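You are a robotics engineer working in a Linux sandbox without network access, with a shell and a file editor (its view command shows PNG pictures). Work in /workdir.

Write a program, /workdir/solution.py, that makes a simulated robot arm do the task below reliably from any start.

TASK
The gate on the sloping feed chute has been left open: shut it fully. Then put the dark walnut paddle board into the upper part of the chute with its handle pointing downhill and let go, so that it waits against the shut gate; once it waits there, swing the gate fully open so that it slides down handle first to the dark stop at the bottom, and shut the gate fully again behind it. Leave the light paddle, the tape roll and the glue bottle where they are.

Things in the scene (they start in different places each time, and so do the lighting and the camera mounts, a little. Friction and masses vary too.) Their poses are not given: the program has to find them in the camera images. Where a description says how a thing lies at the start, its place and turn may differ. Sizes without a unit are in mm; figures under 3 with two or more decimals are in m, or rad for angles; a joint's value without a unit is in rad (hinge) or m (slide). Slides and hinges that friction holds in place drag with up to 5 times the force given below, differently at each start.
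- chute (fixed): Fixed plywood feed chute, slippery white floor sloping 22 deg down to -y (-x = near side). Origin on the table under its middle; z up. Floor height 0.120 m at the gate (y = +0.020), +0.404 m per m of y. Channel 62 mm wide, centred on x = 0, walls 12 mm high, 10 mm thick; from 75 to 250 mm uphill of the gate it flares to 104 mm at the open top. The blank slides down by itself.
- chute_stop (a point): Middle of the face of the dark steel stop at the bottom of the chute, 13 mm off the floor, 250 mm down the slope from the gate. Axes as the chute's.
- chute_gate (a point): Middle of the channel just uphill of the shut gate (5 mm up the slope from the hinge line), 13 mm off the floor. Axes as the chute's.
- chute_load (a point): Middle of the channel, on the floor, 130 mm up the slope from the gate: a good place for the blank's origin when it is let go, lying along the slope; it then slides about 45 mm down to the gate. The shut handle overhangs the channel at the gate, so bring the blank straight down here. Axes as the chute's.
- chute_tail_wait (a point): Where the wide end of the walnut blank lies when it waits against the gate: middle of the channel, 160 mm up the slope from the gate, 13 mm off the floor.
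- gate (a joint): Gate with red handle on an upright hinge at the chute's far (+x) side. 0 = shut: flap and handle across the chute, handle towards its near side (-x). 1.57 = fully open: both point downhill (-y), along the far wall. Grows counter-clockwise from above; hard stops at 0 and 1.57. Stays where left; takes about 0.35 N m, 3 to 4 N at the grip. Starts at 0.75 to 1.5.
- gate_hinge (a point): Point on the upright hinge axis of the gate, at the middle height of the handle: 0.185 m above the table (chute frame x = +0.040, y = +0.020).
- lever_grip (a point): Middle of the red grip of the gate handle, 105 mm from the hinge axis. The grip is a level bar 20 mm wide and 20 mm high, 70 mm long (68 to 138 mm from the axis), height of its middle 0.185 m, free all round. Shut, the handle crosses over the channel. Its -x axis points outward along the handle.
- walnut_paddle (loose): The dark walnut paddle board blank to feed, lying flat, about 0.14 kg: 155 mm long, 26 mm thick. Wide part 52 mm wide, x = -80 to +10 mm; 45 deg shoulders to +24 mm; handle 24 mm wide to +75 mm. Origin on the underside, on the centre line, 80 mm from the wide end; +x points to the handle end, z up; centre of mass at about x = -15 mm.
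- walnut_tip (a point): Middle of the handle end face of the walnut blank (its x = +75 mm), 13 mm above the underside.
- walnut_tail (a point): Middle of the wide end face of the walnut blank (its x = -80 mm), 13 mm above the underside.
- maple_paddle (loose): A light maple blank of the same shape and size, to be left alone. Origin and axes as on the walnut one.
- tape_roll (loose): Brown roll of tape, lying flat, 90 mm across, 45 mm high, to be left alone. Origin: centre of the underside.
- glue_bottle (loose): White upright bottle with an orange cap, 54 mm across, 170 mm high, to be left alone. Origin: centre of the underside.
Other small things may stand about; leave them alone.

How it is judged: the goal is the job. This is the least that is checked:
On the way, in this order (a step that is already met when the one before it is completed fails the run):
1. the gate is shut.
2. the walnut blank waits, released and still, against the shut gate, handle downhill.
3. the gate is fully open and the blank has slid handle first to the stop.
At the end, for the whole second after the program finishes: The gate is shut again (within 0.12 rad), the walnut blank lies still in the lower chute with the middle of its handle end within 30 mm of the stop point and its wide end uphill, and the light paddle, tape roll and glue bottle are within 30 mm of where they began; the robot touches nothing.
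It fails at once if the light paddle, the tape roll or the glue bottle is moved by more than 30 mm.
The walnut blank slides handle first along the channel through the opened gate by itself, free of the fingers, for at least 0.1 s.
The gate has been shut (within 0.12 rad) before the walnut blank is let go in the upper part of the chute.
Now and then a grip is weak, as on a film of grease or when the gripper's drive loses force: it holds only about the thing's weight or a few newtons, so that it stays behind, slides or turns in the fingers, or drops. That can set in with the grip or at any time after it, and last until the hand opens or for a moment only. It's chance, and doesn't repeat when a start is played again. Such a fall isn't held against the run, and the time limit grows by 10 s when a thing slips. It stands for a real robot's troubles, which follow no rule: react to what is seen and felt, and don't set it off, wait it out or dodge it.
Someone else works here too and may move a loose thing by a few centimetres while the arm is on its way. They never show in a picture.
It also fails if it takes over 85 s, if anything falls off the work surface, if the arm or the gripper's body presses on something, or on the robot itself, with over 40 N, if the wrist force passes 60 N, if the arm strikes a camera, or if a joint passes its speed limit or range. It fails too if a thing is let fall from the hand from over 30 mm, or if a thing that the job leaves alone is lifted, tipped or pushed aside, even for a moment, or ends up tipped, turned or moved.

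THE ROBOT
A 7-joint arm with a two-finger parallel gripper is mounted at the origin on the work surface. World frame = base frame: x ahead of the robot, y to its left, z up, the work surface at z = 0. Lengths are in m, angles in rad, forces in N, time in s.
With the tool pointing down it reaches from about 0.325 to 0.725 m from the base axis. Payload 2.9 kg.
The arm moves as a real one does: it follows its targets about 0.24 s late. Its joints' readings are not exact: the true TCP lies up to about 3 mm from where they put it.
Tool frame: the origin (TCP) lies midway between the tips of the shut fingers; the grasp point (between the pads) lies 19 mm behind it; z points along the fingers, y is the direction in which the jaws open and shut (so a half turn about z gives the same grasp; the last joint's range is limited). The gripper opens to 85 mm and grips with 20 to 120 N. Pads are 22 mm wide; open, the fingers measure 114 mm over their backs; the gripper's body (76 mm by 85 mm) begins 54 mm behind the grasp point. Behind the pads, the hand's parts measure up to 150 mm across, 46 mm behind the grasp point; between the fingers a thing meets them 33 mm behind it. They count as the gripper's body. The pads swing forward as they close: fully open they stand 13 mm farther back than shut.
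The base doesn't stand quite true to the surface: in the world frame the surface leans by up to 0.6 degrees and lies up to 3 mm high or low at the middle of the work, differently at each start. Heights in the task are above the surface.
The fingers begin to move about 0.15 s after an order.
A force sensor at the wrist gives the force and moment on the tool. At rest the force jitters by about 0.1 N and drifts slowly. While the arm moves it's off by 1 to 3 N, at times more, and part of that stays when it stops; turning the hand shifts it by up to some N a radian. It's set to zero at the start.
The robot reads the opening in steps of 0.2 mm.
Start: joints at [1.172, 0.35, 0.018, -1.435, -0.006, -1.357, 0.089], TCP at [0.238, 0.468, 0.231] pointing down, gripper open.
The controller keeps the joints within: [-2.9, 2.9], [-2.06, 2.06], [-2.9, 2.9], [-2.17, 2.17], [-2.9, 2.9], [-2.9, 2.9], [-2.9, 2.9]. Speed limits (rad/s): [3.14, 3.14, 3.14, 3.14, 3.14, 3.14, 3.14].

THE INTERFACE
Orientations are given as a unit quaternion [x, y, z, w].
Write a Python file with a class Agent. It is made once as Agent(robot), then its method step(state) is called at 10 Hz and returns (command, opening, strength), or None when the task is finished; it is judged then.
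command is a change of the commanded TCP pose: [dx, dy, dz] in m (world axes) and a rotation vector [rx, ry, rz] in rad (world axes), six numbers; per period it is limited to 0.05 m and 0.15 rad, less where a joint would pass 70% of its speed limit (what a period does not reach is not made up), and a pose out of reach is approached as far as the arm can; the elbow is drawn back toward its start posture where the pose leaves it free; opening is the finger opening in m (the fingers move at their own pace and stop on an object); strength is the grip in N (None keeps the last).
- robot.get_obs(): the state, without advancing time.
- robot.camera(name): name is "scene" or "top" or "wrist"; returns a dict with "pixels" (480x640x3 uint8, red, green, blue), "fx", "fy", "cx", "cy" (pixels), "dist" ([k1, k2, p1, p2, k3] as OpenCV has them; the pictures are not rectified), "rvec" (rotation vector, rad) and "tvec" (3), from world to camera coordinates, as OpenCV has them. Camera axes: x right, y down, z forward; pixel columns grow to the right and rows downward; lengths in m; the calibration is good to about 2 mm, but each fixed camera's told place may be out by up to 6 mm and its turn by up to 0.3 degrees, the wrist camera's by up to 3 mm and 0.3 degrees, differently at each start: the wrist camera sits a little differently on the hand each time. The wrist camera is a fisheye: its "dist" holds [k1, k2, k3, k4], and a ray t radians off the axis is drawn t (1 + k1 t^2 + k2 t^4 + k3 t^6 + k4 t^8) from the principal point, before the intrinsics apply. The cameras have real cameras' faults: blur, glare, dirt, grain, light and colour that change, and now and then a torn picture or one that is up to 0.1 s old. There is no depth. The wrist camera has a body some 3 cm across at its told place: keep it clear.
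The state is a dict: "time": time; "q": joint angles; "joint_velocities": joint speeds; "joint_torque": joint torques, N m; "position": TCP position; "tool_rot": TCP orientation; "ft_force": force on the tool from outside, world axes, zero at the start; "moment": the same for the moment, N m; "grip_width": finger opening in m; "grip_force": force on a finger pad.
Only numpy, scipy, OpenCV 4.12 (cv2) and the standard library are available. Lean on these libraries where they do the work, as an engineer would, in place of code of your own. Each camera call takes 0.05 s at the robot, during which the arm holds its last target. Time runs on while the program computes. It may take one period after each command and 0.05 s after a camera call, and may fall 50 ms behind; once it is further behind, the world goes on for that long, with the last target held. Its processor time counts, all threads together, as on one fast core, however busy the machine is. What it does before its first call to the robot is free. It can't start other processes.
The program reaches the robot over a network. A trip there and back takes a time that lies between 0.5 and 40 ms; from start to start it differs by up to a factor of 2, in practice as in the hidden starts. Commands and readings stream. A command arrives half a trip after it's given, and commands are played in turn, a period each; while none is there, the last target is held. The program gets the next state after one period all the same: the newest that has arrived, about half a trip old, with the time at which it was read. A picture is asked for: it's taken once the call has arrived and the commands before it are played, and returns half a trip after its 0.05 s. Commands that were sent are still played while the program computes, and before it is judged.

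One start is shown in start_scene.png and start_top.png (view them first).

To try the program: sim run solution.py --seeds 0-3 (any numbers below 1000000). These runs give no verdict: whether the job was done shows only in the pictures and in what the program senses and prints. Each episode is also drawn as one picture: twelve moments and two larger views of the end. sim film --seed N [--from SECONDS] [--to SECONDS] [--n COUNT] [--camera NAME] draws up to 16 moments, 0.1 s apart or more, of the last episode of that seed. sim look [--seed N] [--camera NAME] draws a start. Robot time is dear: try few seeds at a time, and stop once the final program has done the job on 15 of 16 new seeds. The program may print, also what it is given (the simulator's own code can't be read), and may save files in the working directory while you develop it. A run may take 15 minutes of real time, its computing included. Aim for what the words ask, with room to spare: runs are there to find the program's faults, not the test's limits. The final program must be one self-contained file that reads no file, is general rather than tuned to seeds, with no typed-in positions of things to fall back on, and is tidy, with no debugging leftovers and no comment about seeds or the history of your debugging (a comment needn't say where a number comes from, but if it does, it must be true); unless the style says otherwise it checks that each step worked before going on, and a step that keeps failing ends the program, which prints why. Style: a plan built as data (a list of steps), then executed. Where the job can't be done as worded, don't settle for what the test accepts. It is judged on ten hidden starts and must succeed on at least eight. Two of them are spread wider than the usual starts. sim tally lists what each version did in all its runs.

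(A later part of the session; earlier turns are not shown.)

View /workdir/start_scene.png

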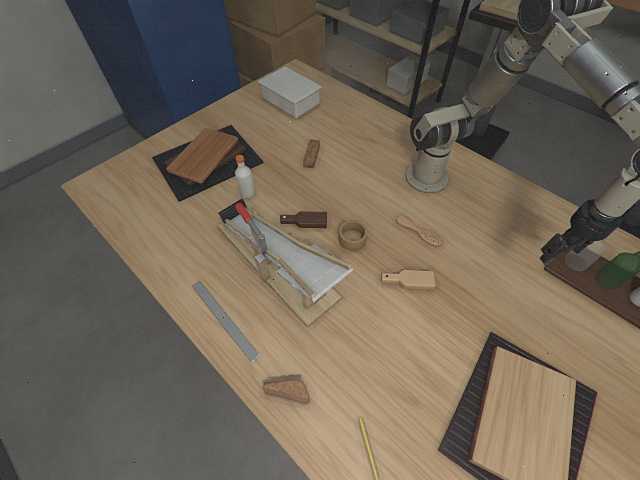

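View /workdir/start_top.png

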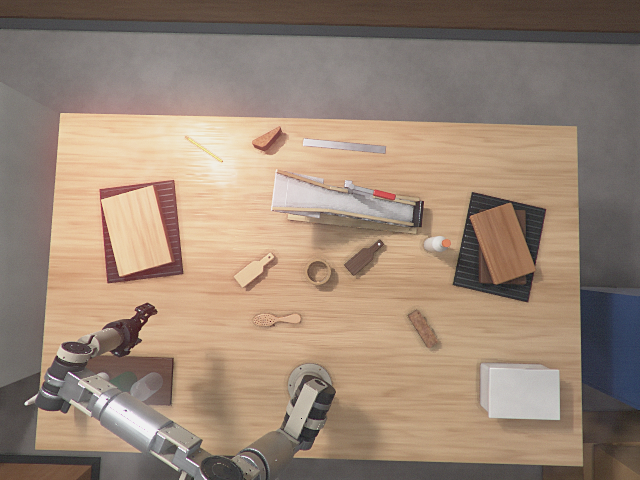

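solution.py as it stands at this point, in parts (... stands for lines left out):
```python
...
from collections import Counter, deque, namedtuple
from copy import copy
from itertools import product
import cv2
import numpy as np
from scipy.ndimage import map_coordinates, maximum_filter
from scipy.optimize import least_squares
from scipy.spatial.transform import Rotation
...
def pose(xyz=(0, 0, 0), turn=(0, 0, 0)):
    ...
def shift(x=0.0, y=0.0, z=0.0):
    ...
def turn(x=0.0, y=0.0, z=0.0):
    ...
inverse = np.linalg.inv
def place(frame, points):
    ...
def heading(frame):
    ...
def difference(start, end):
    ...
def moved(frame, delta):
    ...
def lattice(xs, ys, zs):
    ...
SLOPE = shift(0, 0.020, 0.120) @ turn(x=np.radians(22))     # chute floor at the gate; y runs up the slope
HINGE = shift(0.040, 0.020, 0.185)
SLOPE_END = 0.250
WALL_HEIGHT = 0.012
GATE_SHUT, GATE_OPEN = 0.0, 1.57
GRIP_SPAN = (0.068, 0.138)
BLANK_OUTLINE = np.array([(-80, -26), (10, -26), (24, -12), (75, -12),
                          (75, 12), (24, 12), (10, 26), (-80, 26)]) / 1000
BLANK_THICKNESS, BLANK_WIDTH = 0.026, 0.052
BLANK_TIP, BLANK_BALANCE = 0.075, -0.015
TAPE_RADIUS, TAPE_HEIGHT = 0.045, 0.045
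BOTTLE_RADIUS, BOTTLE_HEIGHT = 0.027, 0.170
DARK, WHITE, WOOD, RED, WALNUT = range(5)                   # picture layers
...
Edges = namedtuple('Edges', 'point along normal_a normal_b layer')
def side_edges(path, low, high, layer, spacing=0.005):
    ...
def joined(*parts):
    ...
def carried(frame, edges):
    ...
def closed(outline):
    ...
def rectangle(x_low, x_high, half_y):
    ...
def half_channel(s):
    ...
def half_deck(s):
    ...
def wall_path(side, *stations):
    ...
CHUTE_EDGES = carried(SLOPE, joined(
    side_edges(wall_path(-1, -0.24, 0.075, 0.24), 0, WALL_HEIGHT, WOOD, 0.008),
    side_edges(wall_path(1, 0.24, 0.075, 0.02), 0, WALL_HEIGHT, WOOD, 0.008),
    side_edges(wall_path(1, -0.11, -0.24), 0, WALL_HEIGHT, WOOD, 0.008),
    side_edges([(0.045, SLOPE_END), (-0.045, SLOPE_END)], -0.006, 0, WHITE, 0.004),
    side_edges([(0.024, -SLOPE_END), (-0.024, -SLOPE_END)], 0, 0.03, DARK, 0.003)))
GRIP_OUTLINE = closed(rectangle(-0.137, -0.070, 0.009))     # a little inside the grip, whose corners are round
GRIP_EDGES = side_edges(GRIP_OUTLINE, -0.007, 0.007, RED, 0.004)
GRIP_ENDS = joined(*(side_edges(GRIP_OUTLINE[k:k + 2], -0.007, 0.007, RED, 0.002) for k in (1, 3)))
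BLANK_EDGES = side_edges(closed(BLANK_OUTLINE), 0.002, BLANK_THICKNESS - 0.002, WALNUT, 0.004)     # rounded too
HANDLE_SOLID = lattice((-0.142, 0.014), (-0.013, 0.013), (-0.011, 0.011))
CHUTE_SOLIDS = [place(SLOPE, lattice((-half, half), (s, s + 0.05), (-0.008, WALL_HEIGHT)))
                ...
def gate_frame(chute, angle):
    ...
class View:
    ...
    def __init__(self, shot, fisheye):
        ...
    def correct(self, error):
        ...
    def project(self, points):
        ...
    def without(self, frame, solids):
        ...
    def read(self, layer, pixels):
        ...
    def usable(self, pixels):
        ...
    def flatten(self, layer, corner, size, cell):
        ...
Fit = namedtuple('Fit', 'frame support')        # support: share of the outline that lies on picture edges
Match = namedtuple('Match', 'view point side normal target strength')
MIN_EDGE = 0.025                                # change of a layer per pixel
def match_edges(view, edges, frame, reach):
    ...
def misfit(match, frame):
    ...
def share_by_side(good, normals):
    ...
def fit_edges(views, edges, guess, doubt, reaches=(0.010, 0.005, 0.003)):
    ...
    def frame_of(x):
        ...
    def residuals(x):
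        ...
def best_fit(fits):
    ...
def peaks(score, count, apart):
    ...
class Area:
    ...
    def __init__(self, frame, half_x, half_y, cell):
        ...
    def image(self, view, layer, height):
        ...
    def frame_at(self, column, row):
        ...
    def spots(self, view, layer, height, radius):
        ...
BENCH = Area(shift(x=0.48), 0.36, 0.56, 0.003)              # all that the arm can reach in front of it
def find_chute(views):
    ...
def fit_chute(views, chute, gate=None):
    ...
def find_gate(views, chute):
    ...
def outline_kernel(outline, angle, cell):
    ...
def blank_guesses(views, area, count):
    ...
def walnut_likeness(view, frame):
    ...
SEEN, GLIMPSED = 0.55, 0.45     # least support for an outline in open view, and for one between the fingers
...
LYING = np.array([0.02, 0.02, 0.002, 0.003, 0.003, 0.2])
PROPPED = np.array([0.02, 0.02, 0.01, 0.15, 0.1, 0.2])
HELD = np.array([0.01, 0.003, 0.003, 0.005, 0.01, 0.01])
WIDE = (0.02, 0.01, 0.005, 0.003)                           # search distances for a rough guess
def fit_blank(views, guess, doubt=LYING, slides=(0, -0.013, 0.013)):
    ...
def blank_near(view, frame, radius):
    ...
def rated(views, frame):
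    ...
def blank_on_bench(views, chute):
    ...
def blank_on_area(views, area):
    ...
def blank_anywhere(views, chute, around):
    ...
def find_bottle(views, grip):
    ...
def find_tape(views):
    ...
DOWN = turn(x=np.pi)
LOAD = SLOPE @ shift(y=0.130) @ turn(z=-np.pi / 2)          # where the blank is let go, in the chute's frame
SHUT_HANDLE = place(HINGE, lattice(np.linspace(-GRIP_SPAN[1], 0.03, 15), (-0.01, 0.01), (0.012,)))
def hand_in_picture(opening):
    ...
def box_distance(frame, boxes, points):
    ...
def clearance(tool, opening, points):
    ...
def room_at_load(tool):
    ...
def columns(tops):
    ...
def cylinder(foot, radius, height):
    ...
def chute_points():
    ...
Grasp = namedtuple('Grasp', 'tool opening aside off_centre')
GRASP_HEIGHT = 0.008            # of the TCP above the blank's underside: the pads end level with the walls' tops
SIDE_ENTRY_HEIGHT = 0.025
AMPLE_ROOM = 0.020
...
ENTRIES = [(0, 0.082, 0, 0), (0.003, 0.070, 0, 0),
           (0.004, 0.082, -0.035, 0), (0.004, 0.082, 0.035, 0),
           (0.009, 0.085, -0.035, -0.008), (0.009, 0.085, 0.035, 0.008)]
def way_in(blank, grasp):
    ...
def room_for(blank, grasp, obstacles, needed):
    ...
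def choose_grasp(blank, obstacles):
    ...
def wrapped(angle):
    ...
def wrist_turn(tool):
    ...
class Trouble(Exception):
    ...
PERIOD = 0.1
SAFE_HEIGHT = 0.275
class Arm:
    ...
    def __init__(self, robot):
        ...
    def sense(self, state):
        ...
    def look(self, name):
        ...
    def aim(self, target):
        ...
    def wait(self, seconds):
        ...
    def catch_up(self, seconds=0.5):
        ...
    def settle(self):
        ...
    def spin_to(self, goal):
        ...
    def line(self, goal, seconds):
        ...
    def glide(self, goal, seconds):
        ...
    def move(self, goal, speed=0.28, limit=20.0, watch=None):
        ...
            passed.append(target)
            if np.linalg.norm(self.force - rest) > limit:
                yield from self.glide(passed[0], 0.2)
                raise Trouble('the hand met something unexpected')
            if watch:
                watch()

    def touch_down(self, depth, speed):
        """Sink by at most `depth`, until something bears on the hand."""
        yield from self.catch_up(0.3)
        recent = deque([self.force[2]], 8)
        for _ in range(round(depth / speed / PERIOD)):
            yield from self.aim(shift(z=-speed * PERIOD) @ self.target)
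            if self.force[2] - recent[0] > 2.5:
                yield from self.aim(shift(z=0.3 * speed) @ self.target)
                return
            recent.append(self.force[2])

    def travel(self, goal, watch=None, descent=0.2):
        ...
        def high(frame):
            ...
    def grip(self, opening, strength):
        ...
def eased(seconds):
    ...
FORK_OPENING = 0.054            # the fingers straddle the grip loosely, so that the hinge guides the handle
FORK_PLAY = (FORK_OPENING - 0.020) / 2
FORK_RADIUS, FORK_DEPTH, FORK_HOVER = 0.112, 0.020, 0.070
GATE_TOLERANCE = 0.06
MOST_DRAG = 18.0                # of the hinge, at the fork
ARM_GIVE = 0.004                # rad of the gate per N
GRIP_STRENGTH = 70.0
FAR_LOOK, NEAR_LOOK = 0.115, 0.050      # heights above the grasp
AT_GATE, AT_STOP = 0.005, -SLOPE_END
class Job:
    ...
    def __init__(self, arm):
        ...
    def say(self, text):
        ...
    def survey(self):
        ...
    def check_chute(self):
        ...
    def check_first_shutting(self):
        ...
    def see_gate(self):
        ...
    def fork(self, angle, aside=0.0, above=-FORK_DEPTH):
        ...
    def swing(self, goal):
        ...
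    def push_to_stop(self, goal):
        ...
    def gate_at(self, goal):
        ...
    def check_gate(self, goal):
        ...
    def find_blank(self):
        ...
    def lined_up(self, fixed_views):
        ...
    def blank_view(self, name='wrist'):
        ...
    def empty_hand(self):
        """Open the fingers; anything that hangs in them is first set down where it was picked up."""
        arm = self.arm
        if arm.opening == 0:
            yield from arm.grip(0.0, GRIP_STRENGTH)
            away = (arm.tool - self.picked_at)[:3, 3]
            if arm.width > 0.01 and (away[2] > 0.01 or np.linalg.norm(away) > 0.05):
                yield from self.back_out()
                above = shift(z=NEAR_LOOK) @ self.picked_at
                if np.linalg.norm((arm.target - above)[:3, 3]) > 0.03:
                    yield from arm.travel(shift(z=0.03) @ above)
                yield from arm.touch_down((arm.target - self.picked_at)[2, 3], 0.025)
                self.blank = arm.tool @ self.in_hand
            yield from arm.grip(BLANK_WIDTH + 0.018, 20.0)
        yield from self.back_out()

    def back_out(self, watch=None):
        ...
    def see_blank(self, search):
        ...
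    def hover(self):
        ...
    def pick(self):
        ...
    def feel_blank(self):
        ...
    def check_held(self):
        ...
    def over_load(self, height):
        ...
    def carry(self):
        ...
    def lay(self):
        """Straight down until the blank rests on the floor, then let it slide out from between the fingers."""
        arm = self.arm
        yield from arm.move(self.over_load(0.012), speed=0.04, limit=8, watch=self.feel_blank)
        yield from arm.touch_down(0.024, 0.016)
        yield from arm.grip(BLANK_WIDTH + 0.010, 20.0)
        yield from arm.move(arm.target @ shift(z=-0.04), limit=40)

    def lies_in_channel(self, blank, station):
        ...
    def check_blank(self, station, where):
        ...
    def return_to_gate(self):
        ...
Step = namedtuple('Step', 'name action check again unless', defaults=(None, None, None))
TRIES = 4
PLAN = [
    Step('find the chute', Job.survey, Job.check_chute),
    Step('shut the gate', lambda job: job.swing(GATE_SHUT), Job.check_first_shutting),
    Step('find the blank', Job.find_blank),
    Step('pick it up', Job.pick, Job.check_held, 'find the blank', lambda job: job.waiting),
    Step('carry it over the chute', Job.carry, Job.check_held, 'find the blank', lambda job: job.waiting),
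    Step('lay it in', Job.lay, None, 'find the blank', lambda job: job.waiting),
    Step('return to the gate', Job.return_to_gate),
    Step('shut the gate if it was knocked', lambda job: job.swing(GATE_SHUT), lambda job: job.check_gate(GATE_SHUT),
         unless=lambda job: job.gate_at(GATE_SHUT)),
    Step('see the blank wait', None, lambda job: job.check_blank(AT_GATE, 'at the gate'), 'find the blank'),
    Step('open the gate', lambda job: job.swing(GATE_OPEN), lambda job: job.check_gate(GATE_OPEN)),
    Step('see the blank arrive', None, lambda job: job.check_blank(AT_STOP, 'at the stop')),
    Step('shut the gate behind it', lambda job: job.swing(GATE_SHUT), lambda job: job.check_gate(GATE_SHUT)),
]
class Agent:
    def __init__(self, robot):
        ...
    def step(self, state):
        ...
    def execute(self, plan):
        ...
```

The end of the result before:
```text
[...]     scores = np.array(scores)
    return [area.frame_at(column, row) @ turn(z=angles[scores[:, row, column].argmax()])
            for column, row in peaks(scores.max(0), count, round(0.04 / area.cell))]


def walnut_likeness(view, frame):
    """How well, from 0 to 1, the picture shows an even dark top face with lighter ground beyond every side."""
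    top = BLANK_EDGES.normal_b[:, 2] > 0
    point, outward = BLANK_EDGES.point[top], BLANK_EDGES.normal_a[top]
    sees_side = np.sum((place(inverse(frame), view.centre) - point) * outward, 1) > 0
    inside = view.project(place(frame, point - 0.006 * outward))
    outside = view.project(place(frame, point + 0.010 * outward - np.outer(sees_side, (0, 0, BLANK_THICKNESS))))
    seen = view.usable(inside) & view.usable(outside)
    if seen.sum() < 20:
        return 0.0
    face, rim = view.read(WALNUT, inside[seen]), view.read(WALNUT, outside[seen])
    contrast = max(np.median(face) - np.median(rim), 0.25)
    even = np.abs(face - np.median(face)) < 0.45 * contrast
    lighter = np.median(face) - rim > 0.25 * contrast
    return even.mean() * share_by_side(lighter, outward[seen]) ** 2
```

```bash
cd /workdir; sed -n 300,410p dev/p2.py
```

```text
            recent.append(self.force[2])

    def travel(self, goal, watch=None, descent=0.2):
        """Up, across above everything, and down."""
        def high(frame):
            return frame if frame[2, 3] > SAFE_HEIGHT - 0.03 else shift(z=SAFE_HEIGHT - frame[2, 3]) @ frame

        yield from self.move(high(self.target), limit=40, watch=watch)
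        yield from self.move(high(goal), watch=watch)
        if high(goal) is not goal:
            yield from self.wait(0.2)
            yield from self.move(goal, descent, 10.0, watch)

    def grip(self, opening, strength):
        """Work the fingers and wait until they stand."""
        self.opening, self.strength = opening, strength
        yield from self.wait(0.3)
        for _ in range(15):
            width = self.width
            yield from self.wait(PERIOD)
            if abs(self.width - width) < 0.0003:
                break


def eased(seconds):
    shares = np.linspace(0, 1, int(np.ceil(seconds / PERIOD)) + 1)[1:]
    return shares ** 2 * (3 - 2 * shares)


# ---------------------------------------------------------------- the job

FORK_OPENING = 0.054            # the fingers straddle the grip loosely, so that the hinge guides the handle
FORK_PLAY = (FORK_OPENING - 0.020) / 2
FORK_RADIUS, FORK_DEPTH, FORK_HOVER = 0.112, 0.020, 0.070
GATE_TOLERANCE = 0.06
MOST_DRAG = 18.0                # of the hinge, at the fork
ARM_GIVE = 0.004                # rad of the gate per N

GRIP_STRENGTH = 70.0
FAR_LOOK, NEAR_LOOK = 0.115, 0.050      # heights above the grasp
AT_GATE, AT_STOP = 0.005, -SLOPE_END


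class Job:
    """What is known of the scene, and the actions and checks that the plan is made of."""

    def __init__(self, arm):
        self.arm = arm
        self.chute = self.gate = self.obstacles = None
        self.first_views = self.first_grip = self.overview = self.camera_errors = None
        self.blank = self.in_hand = self.picked_at = None
        self.way_out = []                       # poses that lead back out from around the blank, the next one last
        self.waiting = False

    def say(self, text):
        print(f"{self.arm.state['time']:5.1f} s  {text}")

    # The chute and its gate

    def survey(self):
        arm = self.arm
        if self.chute is None:
            yield from arm.wait(PERIOD)
            self.first_views = fixed = [arm.look('top'), arm.look('scene')]
            rough = find_chute(fixed)
            if rough.support < SEEN:
                raise Trouble('the fixed cameras do not see the chute')
            self.chute = rough.frame
            self.gate, _ = find_gate(fixed, self.chute)
            self.first_grip = self.fork(self.gate)[:3, 3]
        arm.opening = FORK_OPENING
        yield from arm.travel(self.chute @ shift(-0.085, 0.01, 0.30) @ DOWN)
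        yield from arm.settle()

    def check_chute(self):
        self.overview = self.arm.look('wrist')
        fit = fit_chute([self.overview], self.chute, self.gate)
        self.say(f'  DBG chute {fit.support:.2f} {difference(self.chute, fit.frame)}')
        if fit.support < SEEN:
            raise Trouble('the wrist camera does not see the chute')
        self.chute = fit.frame
        yield from self.see_gate()

    def check_first_shutting(self):
        """With the gate shut, the hand is close over an open view of the channel: a second view for its fit."""
        yield from self.arm.catch_up()
        fit = fit_chute([self.overview, self.arm.look('wrist')], self.chute)
        self.say(f'  DBG chute {fit.support:.2f} {difference(self.chute, fit.frame)}')
        if fit.support > SEEN:
            self.chute = fit.frame
        yield from self.check_gate(GATE_SHUT)

    def see_gate(self):
        for _ in range(3):
            yield from self.arm.catch_up()
            angle, support = find_gate([self.arm.look('wrist')], self.chute)
            if support > SEEN:
                self.gate = angle
                return
            yield from self.arm.wait(0.2)
        raise Trouble('the gate handle is not seen')

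    def fork(self, angle, aside=0.0, above=-FORK_DEPTH):
        """Tool pose at the grip, with the camera on the hinge side."""
        return gate_frame(self.chute, angle) @ shift(-FORK_RADIUS, -aside, above) @ DOWN

    def swing(self, goal):
        """Straddle the grip, push it round to one of its stops and lift off."""
        arm = self.arm
        yield from arm.travel(self.fork(self.gate, above=FORK_HOVER))
        arm.opening, arm.strength = FORK_OPENING, 100.0
```

```bash
cd /workdir; python3 - <<'E'
s=open('dev/p2.py').read()
def rep(a,b):
    global s
    assert s.count(a)==1,a
    s=s.replace(a,b)
rep("""        arm.opening, arm.strength = FORK_OPENING, 100.0
        yield from self.see_gate()""","""        arm.opening, arm.strength = FORK_OPENING, 100.0
        yield from arm.settle()
        yield from self.see_gate()""")
rep("""    def touch_down(self, depth, speed):
        \"\"\"Sink by at most `depth`, until something bears on the hand.\"\"\"""","""    def touch_down(self, depth, speed, force):
        \"\"\"Sink by at most `depth`, until something bears on the hand with `force`.\"\"\"""")
rep("if self.force[2] - recent[0] > 2.5:","if self.force[2] - recent[0] > force:")
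rep("arm.touch_down((arm.target - self.picked_at)[2, 3], 0.025)","arm.touch_down((arm.target - self.picked_at)[2, 3], 0.025, 4.0)")
rep("arm.touch_down(0.024, 0.016)","arm.touch_down(0.024, 0.016, 2.5)")
open('dev/p2.py','w').write(s)
E
cat dev/p1.py dev/p2.py | grep -v "DBG" > solution.py; awk 'length>120' solution.py; python3 -m pyflakes solution.py 2>/dev/null; sim run solution.py --seeds 200-203
```

```text
seed 200: ran (47.0 s, 2.17 s of it while the program computed)
  peaks (forces smoothed over 0.04 s; joint_speed as a share of its limit): {'wrist_N': 18.5, 'joint_speed': 0.46}
  printed:
      0.0 s  find the chute
      3.6 s  shut the gate
     12.5 s    the gate stands at -0.00 rad
     12.5 s  find the blank
     12.5 s  pick it up
     22.6 s  carry it over the chute
     26.5 s  lay it in
     29.3 s  return to the gate
     32.2 s  see the blank wait
     32.2 s  open the gate
     38.8 s    the gate stands at 1.56 rad
     38.8 s  see the blank arrive
     38.8 s  shut the gate behind it
     45.6 s    the gate stands at -0.00 rad
     45.6 s  done
seed 201: ran (48.55 s, 2.23 s of it while the program computed)
  peaks (forces smoothed over 0.04 s; joint_speed as a share of its limit): {'wrist_N': 21.4, 'joint_speed': 0.44}
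  printed:
      0.0 s  find the chute
      4.3 s  shut the gate
     13.7 s    the gate stands at -0.01 rad
     13.7 s  find the blank
     13.7 s  pick it up
     24.6 s  carry it over the chute
     28.4 s  lay it in
     31.4 s  return to the gate
     34.3 s  see the blank wait
     34.3 s  open the gate
     40.2 s    the gate stands at 1.57 rad
     40.2 s  see the blank arrive
     40.2 s  shut the gate behind it
     47.2 s    the gate stands at -0.00 rad
     47.2 s  done
seed 202: ran (47.16 s, 2.2 s of it while the program computed)
  peaks (forces smoothed over 0.04 s; joint_speed as a share of its limit): {'wrist_N': 17.31, 'joint_speed': 0.47}
  printed:
      0.0 s  find the chute
      4.2 s  shut the gate
     12.8 s    the gate stands at 0.00 rad
     12.8 s  find the blank
     12.8 s  pick it up
     22.3 s  carry it over the chute
     26.5 s  lay it in
     29.3 s  return to the gate
     32.2 s  see the blank wait
     32.2 s  open the gate
     38.8 s    the gate stands at 1.57 rad
     38.8 s  see the blank arrive
     38.8 s  shut the gate behind it
     45.8 s    the gate stands at -0.00 rad
     45.8 s  done
seed 203: ran (46.2 s, 2.58 s of it while the program computed)
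  peaks (forces smoothed over 0.04 s; joint_speed as a share of its limit): {'wrist_N': 15.31, 'joint_speed': 0.49}; upsets: ['walnut_paddle was moved 23 mm at 17.1 s']
  printed:
      0.0 s  find the chute
      4.7 s  shut the gate
     13.0 s    the gate stands at -0.00 rad
     13.0 s  find the blank
     13.0 s  pick it up
     22.6 s  carry it over the chute
     25.8 s  lay it in
     28.9 s  return to the gate
     31.8 s  see the blank wait
     32.5 s  open the gate
     38.5 s    the gate stands at 1.58 rad
     38.5 s  see the blank arrive
     38.5 s  shut the gate behind it
     44.8 s    the gate stands at -0.00 rad
     44.8 s  done
seed 200 drawn, picture: /workdir/pics/film_35_200.png
seed 201 drawn, picture: /workdir/pics/film_35_201.png
seed 202 drawn, picture: /workdir/pics/film_35_202.png
seed 203 drawn, picture: /workdir/pics/film_35_203.png
4 run
```

View /workdir/pics/film_35_200.png

View /workdir/pics/film_35_201.png

View /workdir/pics/film_35_202.png

View /workdir/pics/film_35_203.png

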